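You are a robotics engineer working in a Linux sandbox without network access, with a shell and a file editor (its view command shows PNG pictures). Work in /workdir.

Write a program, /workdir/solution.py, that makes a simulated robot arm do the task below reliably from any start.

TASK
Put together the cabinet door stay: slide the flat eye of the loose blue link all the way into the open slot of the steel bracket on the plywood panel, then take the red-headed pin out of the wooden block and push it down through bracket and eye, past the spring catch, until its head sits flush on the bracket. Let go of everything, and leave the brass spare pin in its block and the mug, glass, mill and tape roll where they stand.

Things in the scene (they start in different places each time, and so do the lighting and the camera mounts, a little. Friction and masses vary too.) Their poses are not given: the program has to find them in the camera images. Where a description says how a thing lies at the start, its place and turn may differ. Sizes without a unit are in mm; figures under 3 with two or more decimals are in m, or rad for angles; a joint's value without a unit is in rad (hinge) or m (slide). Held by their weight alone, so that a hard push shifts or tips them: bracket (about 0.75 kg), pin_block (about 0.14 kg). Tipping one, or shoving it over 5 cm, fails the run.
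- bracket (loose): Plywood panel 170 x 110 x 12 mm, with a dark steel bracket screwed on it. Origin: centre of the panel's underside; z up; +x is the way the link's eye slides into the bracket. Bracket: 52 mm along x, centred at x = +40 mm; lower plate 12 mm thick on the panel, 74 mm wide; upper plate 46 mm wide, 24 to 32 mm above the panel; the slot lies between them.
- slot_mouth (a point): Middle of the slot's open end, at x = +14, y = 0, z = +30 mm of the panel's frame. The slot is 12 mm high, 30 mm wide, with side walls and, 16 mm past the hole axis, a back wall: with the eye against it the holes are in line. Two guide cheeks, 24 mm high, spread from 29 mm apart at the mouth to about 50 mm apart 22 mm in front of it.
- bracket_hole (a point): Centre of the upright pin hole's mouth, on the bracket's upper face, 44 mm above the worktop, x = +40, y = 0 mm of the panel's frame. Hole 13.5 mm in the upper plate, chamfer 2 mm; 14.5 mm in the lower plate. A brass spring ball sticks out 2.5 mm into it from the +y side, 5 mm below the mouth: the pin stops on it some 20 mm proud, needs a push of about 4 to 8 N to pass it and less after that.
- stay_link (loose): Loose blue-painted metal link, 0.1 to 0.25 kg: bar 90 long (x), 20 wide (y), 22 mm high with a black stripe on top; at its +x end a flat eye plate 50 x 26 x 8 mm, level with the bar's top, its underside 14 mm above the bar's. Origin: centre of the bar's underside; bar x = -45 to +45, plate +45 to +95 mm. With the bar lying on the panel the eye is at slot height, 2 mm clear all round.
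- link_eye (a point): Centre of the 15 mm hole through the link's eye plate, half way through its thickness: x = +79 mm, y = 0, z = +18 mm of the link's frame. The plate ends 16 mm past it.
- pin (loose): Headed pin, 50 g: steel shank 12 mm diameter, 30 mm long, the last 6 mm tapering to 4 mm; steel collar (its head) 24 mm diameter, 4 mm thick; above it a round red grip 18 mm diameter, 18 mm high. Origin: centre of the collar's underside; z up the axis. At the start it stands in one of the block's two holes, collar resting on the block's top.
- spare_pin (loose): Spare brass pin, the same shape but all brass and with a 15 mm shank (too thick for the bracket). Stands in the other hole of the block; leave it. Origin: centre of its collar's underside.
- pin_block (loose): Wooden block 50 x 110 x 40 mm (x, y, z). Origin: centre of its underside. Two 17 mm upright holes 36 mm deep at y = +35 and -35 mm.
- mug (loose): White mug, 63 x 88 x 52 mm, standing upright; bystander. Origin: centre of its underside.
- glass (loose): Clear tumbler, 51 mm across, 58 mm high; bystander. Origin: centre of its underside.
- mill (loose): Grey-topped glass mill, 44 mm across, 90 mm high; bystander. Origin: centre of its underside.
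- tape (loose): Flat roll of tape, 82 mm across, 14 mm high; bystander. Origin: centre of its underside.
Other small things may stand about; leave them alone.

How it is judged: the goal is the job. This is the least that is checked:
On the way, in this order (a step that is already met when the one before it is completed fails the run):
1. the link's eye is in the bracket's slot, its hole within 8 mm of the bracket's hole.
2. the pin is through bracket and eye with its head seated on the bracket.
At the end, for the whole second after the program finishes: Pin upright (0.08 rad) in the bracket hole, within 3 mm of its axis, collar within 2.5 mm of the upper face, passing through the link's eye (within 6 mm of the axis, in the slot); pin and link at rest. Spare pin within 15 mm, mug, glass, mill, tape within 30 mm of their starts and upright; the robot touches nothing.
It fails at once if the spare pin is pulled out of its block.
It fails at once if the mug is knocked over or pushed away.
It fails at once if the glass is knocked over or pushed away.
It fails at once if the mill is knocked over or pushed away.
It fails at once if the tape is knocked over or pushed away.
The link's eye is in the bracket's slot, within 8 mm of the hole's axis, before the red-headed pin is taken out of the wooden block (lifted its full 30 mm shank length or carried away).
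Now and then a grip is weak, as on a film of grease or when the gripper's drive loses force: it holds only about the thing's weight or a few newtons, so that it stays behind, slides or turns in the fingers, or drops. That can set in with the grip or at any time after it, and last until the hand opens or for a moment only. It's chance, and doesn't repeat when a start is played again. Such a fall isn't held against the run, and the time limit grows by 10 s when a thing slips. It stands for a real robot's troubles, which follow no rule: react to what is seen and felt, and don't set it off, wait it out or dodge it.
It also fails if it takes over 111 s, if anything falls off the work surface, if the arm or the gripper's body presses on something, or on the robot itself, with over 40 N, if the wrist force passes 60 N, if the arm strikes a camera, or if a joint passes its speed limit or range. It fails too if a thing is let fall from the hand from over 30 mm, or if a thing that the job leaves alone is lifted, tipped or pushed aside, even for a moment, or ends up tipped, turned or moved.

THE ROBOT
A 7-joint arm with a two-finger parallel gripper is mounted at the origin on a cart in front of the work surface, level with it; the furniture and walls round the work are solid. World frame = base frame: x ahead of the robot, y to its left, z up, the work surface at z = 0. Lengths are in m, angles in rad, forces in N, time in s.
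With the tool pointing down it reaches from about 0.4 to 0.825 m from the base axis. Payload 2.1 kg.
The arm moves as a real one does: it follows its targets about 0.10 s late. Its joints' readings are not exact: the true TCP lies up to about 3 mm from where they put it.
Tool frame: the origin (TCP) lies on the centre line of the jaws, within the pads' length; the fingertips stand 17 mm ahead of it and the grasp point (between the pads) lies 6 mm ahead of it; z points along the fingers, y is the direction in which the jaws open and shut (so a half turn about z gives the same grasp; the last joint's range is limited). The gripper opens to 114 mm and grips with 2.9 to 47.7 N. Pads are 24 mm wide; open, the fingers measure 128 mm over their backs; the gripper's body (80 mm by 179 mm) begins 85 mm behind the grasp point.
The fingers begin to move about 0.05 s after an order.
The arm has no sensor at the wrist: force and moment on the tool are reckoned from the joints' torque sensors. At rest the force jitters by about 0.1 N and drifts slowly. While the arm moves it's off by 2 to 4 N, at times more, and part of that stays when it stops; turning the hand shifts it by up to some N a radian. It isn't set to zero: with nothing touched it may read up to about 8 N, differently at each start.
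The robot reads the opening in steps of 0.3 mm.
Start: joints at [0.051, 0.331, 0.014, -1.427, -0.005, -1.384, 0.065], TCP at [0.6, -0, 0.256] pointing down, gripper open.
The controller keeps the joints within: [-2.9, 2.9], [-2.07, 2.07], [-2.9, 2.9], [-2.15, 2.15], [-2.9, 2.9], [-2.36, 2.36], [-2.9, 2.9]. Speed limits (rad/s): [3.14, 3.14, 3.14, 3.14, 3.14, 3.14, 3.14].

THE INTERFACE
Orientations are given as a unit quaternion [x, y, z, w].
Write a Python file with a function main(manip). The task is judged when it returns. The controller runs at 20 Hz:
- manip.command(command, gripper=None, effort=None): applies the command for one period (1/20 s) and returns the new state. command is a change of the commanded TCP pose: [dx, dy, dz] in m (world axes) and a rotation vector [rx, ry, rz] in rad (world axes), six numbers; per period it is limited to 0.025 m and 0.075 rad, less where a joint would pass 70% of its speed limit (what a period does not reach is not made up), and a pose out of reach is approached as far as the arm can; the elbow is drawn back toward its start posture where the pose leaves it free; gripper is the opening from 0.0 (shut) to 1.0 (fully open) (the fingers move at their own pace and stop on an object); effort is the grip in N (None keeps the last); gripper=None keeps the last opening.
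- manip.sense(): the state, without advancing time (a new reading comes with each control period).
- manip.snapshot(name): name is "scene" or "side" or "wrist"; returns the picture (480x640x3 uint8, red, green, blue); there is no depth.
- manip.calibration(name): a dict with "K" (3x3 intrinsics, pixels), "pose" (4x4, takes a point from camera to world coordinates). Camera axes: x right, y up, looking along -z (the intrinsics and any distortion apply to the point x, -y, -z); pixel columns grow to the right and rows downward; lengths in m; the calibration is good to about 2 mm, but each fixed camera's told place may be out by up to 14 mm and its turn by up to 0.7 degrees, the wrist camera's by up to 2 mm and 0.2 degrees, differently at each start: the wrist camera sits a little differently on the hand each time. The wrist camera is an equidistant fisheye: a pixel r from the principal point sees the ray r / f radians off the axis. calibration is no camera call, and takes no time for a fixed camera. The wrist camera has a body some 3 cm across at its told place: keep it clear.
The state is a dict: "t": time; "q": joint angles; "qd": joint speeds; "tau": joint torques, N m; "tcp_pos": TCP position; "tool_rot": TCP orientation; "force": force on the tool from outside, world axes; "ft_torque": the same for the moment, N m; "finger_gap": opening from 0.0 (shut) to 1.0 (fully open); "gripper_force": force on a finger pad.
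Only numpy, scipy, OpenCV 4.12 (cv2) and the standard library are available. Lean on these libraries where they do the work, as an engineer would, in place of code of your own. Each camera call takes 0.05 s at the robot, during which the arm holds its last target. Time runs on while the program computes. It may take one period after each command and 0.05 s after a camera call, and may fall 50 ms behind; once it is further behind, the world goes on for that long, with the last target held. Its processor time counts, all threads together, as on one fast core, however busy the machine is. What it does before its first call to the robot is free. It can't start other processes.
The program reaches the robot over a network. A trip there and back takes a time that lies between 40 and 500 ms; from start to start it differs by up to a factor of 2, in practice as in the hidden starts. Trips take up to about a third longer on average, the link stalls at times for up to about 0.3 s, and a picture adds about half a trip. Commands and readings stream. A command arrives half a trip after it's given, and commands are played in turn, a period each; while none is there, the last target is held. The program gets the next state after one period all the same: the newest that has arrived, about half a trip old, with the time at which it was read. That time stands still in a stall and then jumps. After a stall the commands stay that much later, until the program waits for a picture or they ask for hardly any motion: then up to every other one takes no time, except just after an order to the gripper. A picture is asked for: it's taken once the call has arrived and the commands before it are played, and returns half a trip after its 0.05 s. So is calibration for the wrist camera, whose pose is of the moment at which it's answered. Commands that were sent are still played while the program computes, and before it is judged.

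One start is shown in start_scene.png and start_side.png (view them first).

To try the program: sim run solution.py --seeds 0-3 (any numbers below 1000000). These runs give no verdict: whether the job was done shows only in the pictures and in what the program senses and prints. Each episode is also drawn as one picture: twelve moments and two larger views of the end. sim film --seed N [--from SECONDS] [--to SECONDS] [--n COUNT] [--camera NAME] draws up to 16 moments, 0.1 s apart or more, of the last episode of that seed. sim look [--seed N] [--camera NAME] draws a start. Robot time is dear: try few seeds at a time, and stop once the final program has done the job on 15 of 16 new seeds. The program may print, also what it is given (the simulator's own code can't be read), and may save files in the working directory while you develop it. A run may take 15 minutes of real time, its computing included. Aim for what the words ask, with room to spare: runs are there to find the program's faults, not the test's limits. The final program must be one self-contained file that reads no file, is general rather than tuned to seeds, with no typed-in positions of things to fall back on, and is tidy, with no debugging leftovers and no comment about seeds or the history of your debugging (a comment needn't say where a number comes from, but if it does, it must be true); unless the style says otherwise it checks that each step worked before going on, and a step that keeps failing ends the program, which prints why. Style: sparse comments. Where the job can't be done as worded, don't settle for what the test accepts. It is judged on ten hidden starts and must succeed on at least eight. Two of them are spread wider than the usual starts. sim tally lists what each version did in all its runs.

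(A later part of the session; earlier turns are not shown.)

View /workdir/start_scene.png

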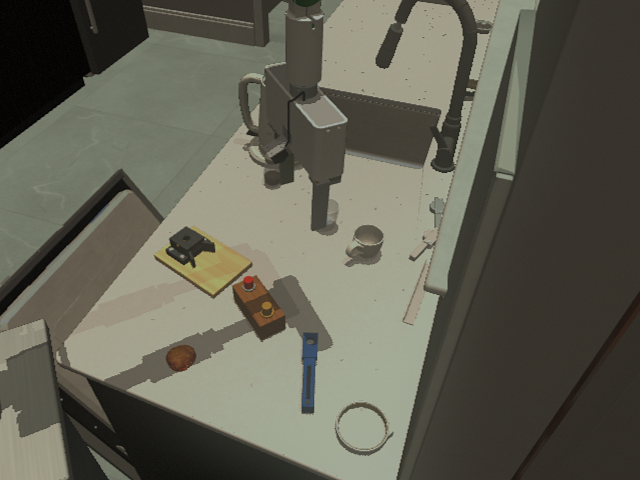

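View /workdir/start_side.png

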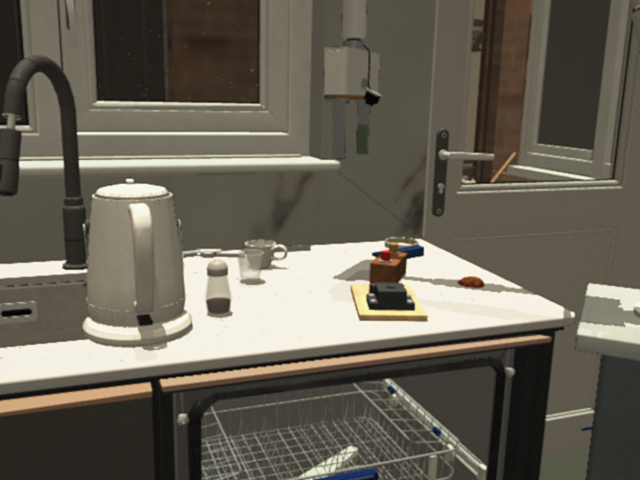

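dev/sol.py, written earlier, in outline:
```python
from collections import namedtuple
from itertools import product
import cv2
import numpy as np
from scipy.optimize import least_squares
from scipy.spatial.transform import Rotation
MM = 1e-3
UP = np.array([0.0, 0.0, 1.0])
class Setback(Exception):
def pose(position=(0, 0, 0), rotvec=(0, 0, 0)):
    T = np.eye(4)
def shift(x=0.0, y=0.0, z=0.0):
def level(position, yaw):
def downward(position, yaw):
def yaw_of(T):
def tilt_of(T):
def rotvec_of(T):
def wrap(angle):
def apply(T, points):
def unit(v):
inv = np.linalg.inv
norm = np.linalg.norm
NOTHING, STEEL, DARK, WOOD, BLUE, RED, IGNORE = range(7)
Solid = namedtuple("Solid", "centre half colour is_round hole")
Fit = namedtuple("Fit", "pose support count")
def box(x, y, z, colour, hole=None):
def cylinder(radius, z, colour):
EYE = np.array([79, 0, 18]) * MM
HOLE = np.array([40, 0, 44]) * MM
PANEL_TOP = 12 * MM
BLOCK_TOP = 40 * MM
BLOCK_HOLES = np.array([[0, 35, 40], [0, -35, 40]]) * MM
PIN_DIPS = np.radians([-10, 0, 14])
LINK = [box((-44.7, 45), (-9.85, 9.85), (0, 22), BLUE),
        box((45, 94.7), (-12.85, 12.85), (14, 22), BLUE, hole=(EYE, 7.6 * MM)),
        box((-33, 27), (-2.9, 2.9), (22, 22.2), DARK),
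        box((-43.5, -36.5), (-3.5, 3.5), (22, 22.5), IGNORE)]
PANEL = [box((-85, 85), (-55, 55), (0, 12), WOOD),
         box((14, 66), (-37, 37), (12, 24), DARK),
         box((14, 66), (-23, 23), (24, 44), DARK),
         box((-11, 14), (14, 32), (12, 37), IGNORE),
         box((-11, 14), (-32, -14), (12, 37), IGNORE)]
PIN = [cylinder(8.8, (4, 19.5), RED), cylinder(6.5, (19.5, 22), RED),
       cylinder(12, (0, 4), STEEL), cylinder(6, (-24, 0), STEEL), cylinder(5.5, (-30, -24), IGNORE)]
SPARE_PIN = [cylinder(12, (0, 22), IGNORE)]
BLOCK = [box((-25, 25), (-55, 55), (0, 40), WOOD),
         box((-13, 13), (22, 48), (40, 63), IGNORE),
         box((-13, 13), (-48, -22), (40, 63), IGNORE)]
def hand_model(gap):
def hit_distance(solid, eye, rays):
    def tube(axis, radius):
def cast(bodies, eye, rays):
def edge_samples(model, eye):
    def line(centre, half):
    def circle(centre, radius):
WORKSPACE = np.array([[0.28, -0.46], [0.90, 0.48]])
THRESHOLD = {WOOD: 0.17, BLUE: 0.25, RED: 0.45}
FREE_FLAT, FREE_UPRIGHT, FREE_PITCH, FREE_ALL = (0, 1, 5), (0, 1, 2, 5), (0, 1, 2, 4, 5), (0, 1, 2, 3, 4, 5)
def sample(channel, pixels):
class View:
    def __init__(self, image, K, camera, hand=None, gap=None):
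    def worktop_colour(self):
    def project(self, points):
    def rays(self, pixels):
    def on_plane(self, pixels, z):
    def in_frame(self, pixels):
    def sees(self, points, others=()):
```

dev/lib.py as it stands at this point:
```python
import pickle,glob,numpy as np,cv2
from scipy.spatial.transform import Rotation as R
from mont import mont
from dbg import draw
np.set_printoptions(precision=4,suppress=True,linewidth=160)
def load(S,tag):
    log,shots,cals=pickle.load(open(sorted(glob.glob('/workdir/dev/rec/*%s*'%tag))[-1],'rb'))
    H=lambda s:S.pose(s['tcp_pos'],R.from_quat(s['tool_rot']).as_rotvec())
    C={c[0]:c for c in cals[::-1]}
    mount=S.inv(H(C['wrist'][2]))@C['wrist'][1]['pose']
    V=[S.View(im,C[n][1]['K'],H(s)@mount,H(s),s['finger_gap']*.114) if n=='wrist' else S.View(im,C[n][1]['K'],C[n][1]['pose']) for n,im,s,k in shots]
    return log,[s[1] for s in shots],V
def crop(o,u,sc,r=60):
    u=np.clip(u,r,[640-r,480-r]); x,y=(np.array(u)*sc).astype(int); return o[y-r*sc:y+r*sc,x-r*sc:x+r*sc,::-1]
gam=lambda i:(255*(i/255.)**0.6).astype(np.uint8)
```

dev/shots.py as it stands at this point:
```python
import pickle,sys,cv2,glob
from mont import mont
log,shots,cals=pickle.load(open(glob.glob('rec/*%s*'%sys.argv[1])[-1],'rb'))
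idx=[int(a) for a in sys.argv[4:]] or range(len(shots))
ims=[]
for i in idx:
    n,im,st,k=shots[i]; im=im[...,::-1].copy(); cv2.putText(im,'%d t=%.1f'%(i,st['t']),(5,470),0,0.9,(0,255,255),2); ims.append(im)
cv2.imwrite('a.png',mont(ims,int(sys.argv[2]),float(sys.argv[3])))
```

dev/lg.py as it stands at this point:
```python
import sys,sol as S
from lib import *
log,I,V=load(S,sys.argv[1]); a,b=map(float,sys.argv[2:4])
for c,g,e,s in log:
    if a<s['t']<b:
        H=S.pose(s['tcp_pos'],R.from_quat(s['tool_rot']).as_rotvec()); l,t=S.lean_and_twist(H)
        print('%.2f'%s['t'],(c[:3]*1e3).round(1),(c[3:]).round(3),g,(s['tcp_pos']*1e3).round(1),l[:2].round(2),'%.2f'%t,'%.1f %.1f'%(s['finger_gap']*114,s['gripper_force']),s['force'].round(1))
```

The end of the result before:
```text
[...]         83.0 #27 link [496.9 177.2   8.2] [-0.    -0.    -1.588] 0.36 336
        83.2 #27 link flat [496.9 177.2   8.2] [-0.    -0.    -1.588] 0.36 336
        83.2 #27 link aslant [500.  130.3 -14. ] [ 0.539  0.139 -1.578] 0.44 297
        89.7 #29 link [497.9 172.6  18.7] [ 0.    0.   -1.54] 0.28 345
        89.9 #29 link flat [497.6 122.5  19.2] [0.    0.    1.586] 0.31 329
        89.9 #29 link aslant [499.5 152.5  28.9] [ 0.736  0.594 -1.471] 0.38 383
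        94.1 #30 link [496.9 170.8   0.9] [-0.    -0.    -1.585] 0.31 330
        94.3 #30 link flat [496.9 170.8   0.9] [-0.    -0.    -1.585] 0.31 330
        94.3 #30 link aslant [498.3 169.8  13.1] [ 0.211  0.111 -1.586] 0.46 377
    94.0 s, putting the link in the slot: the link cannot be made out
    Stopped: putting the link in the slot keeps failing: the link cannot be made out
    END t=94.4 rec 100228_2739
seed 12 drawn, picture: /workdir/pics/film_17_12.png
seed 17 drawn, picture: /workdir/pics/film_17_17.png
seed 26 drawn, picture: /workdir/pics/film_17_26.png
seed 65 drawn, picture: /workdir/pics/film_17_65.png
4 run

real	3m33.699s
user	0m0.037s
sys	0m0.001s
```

```bash
cd /workdir/dev; cat > t11.py <<'E'
import sol as S
from lib import *
out=[]
for tag,ii in (('100138',(5,6,8)),('100143',(5,6,8)),('100228',(5,6,9))):
    log,I,V=load(S,tag); out+=[gam(I[i])[...,::-1] for i in ii]
cv2.imwrite('a.png',mont(out,3))
E
python3 t11.py; cd ..; sim film --seed 26 --from 7.0 --to 8.2 --n 12 --camera wrist
```

View /workdir/dev/a.png

```text
picture: /workdir/pics/part_3_26.png
```

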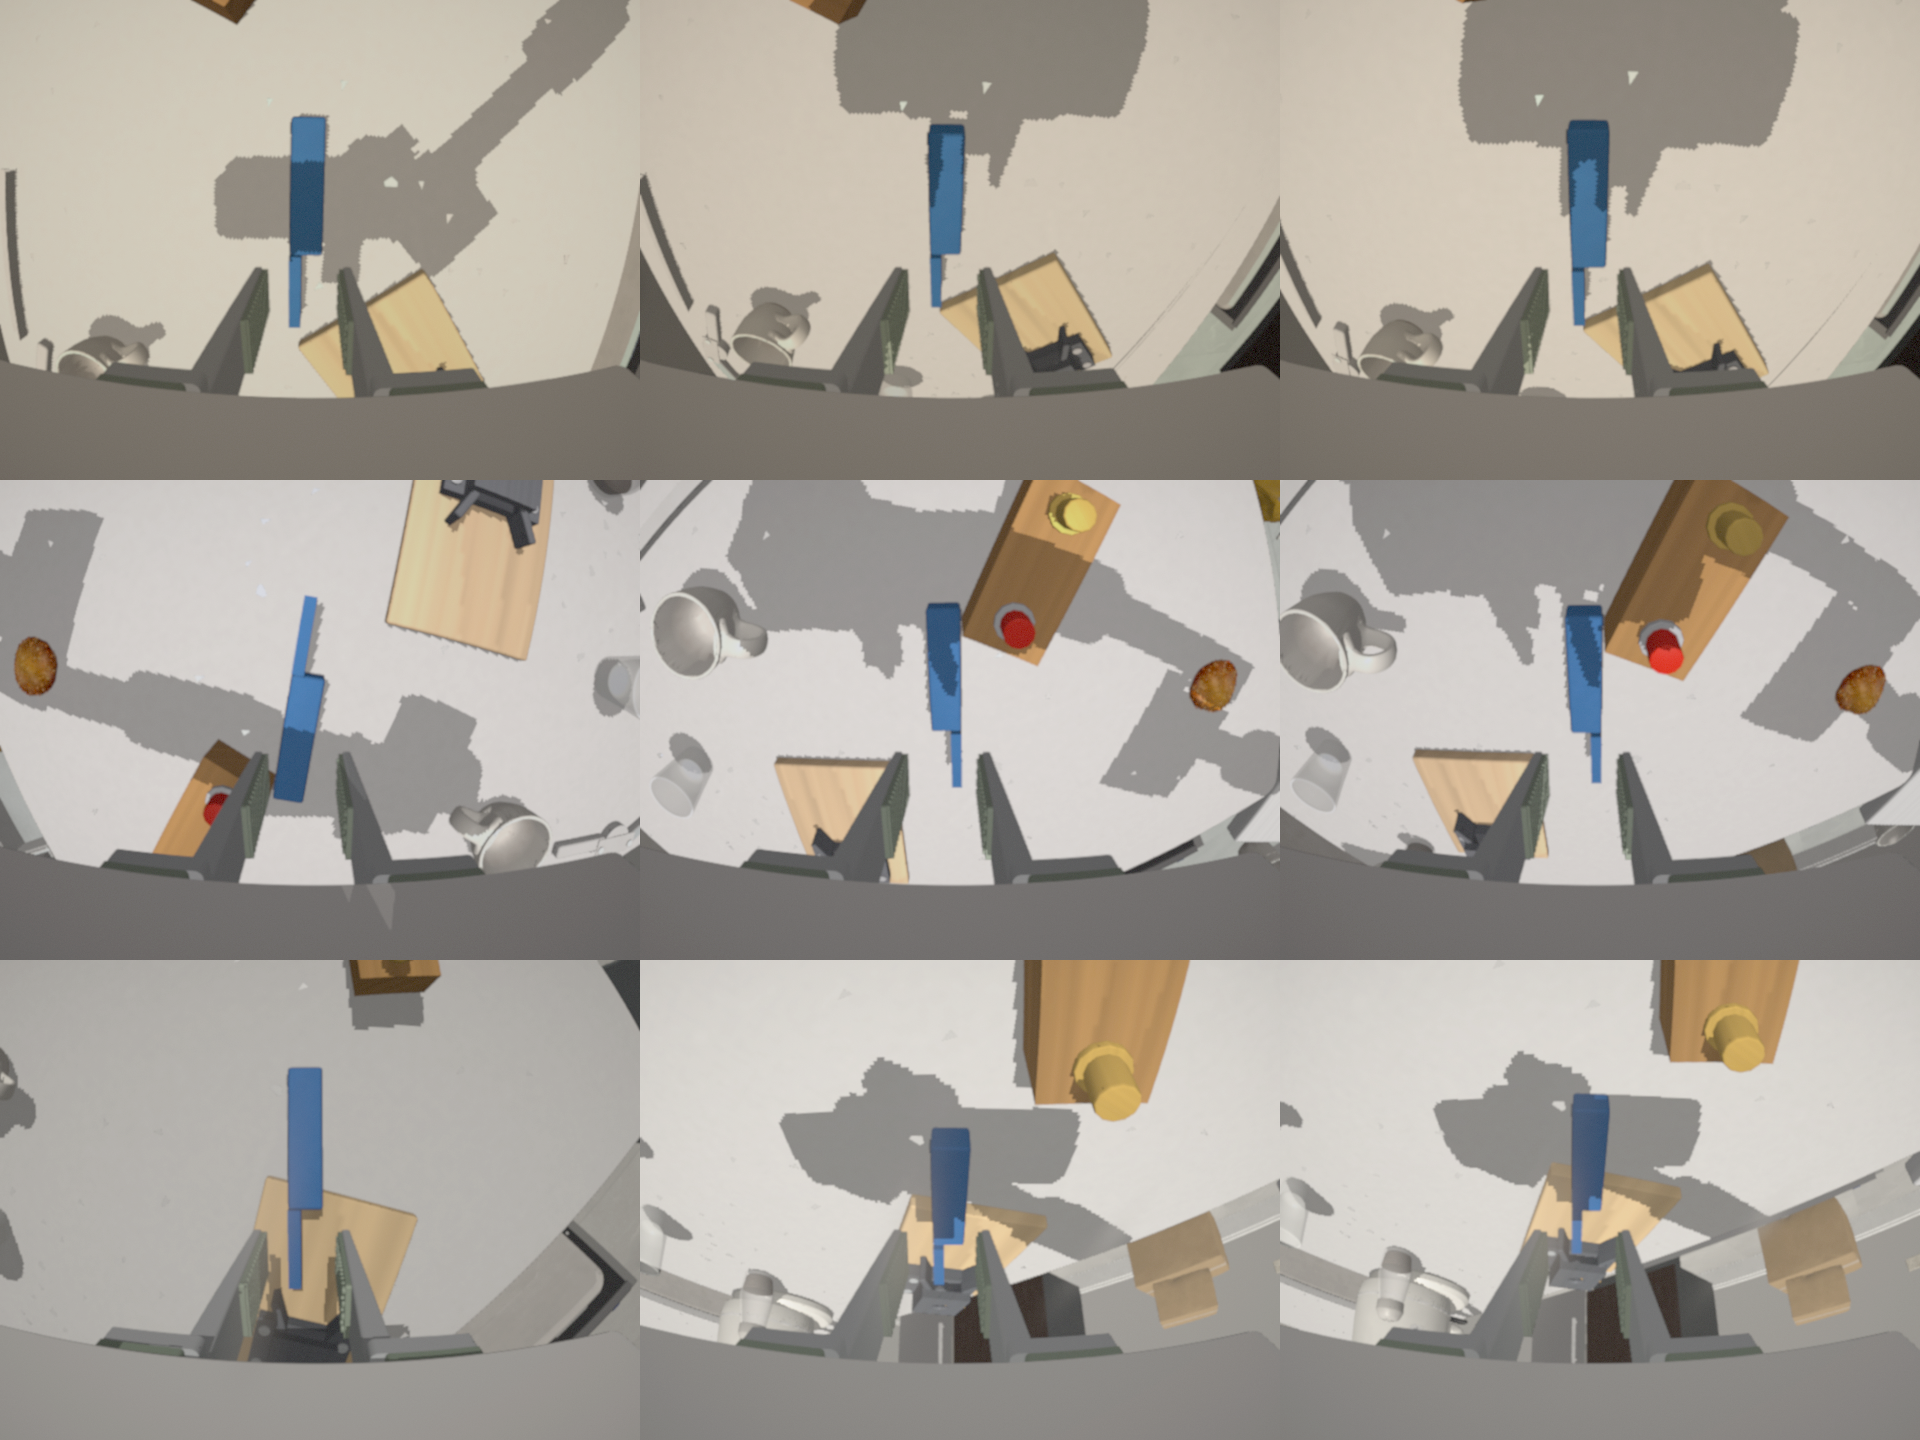

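```bash
cd /workdir/dev; python3 shots.py 100202 4 0.75 4 5 6 7; cat > qd.py <<'E'
import sys,pickle,glob,numpy as np
for tag in sys.argv[1:]:
    log=pickle.load(open(glob.glob('rec/*%s*'%tag)[-1],'rb'))[0]
    qd=np.array([l[3]['qd'] for l in log]); q=np.array([l[3]['q'] for l in log]); i=np.abs(qd).max(1).argmax()
    print(tag,'t=%.1f'%log[i][3]['t'],qd[i].round(2),q[i].round(2),'qmax',np.abs(q).max(0).round(2))
E
python3 qd.py 100202 100138 100228 095544 095613 095535; python3 lg.py 100202 18.8 23.6 | awk 'NR%4==0' | cut -c1-150
```

View /workdir/dev/a.png

```text
100202 t=55.5 [-0.99  0.01  0.16 -0.35  1.87  0.01 -2.21] [-0.06  0.2  -0.03 -1.93  0.7  -0.72 -1.39] qmax [0.57 0.95 0.42 2.05 1.55 1.85 2.56]
100138 t=57.9 [-0.97 -0.03  0.18 -0.53  1.59 -0.02 -2.09] [-0.06  0.25 -0.11 -1.99  0.78 -0.76  1.56] qmax [0.49 0.53 0.39 2.07 1.1  1.38 2.51]
100228 t=61.0 [ 0.76 -0.31  0.    0.14 -1.49 -0.02  1.47] [ 0.03  0.21 -0.04 -1.83  0.34 -1.13  1.42] qmax [0.66 0.59 0.31 1.91 0.83 1.38 1.98]
095544 t=55.2 [ 0.66 -0.09  0.16 -0.   -1.19  0.1   1.44] [-0.26  0.11  0.11 -1.95  0.25 -1.07 -1.5 ] qmax [0.75 0.7  0.34 2.03 1.02 1.58 2.6 ]
095613 t=53.4 [-0.27 -0.09  0.05 -0.18  0.19  0.06 -1.33] [-0.2   0.28  0.07 -1.84  0.74 -0.99  1.1 ] qmax [0.97 0.66 0.19 2.05 1.25 1.41 2.58]
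095535 t=3.2 [-0.16  0.06  0.1  -0.25 -0.04  0.3  -1.15] [-0.02  0.34  0.07 -1.54 -0.02 -1.25 -0.49] qmax [1.13 0.63 0.25 2.03 0.94 1.48 2.55]
18.98 [0. 0. 0.] [0. 0. 0.] None [591.2 127.7  33.9] [ 0. -0.] 0.99 19.8 35.0 [2.8 0.4 1.2]
19.18 [-0.9  0.3  0. ] [-0.    -0.     0.012] None [591.2 127.7  33.9] [ 0. -0.] 0.99 19.8 35.0 [2.8 0.6 1. ]
19.38 [-0.4  0.1  0. ] [-0.    -0.     0.006] None [591.2 127.7  33.8] [ 0. -0.] 0.99 19.8 35.0 [3.6 1.6 4.1]
19.58 [0.3 0.9 0. ] [-0. -0.  0.] None [588.7 127.1  33.5] [-0. -0.] 1.03 19.8 35.0 [2.7 1.7 3. ]
19.78 [0.3 0.9 0. ] [-0. -0.  0.] None [587.9 127.5  33.6] [-0.01 -0.  ] 1.04 19.8 35.0 [4.9 0.1 3.3]
19.98 [0.3 0.9 0. ] [-0. -0. -0.] None [585.3 131.8  34. ] [-0.01  0.01] 1.03 19.8 35.0 [ 1.  -0.6  1.3]
20.18 [0.3 0.9 0. ] [-0. -0. -0.] None [588.3 138.6  34.7] [-0.  0.] 1.03 19.8 35.0 [ 1.  -0.5  5.5]
20.38 [0.3 0.9 0. ] [-0. -0. -0.] None [590.5 139.6  34.9] [-0.  0.] 1.02 19.8 35.0 [ 1.1 -1.   5.9]
20.58 [0. 0. 0.] [ 0. -0. -0.] None [591.9 141.6  35.1] [-0.01  0.  ] 1.02 19.8 35.0 [-0.1 -1.9  5.4]
20.77 [0. 0. 0.] [ 0. -0. -0.] None [592.9 143.8  35.1] [-0.01  0.  ] 1.02 19.8 35.0 [ 0.3 -2.2  4.1]
20.98 [0. 0. 0.] [ 0. -0. -0.] None [592.9 143.8  35.1] [-0.01  0.  ] 1.02 19.8 35.0 [ 0.2 -2.4  4. ]
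21.55 [0.6 1.8 0. ] [0. 0. 0.] None [592.9 143.8  35.1] [-0.01  0.  ] 1.02 19.8 35.0 [ 0.3 -2.4  3.8]
21.75 [0.6 1.8 0. ] [0. 0. 0.] None [593.5 144.9  35.1] [-0.01  0.  ] 1.02 19.8 35.0 [-0.5 -3.1  4. ]
21.95 [0.6 1.8 0. ] [0. 0. 0.] None [596.1 151.6  35.1] [-0.01  0.  ] 1.01 19.8 35.0 [ 1.7 -3.   5.1]
22.15 [0.6 1.8 0. ] [0. 0. 0.] None [598.9 158.7  35.1] [-0.01  0.  ] 1.00 19.8 35.0 [ 1.6 -3.3  5.9]
22.35 [0.2 0.7 0. ] [-0. -0.  0.] None [601.5 165.9  35.1] [-0.01  0.  ] 0.99 19.8 35.0 [-0.8 -2.4  5.2]
22.55 [0.2 0.7 0. ] [-0. -0.  0.] None [603.7 172.5  35.1] [-0.01  0.  ] 0.98 19.8 35.0 [ 1.8 -5.5  3.9]
22.75 [0.2 0.7 0. ] [-0. -0. -0.] None [604.5 174.8  35.1] [-0.01  0.  ] 0.98 19.8 35.0 [ 0.2 -5.2  4.7]
22.95 [0. 0. 0.] [ 0. -0. -0.] None [605.4 177.3  35.1] [-0.01  0.  ] 0.97 19.8 35.0 [-0.4 -4.9  4.7]
23.15 [0. 0. 0.] [ 0. -0. -0.] None [606.1 179.6  35.1] [-0.01  0.  ] 0.97 19.8 35.0 [-0.7 -4.6  5.1]
23.35 [0. 0. 0.] [ 0. -0. -0.] None [606.2 179.7  35.1] [-0.01  0.  ] 0.97 19.8 35.0 [-0.6 -5.1  5. ]
23.55 [ 0.  -1.7  0.2] [-0.002  0.     0.   ] None [606.2 179.7  35.1] [-0.01  0.  ] 0.97 19.8 35.0 [-0.5 -5.2  4.8]
```

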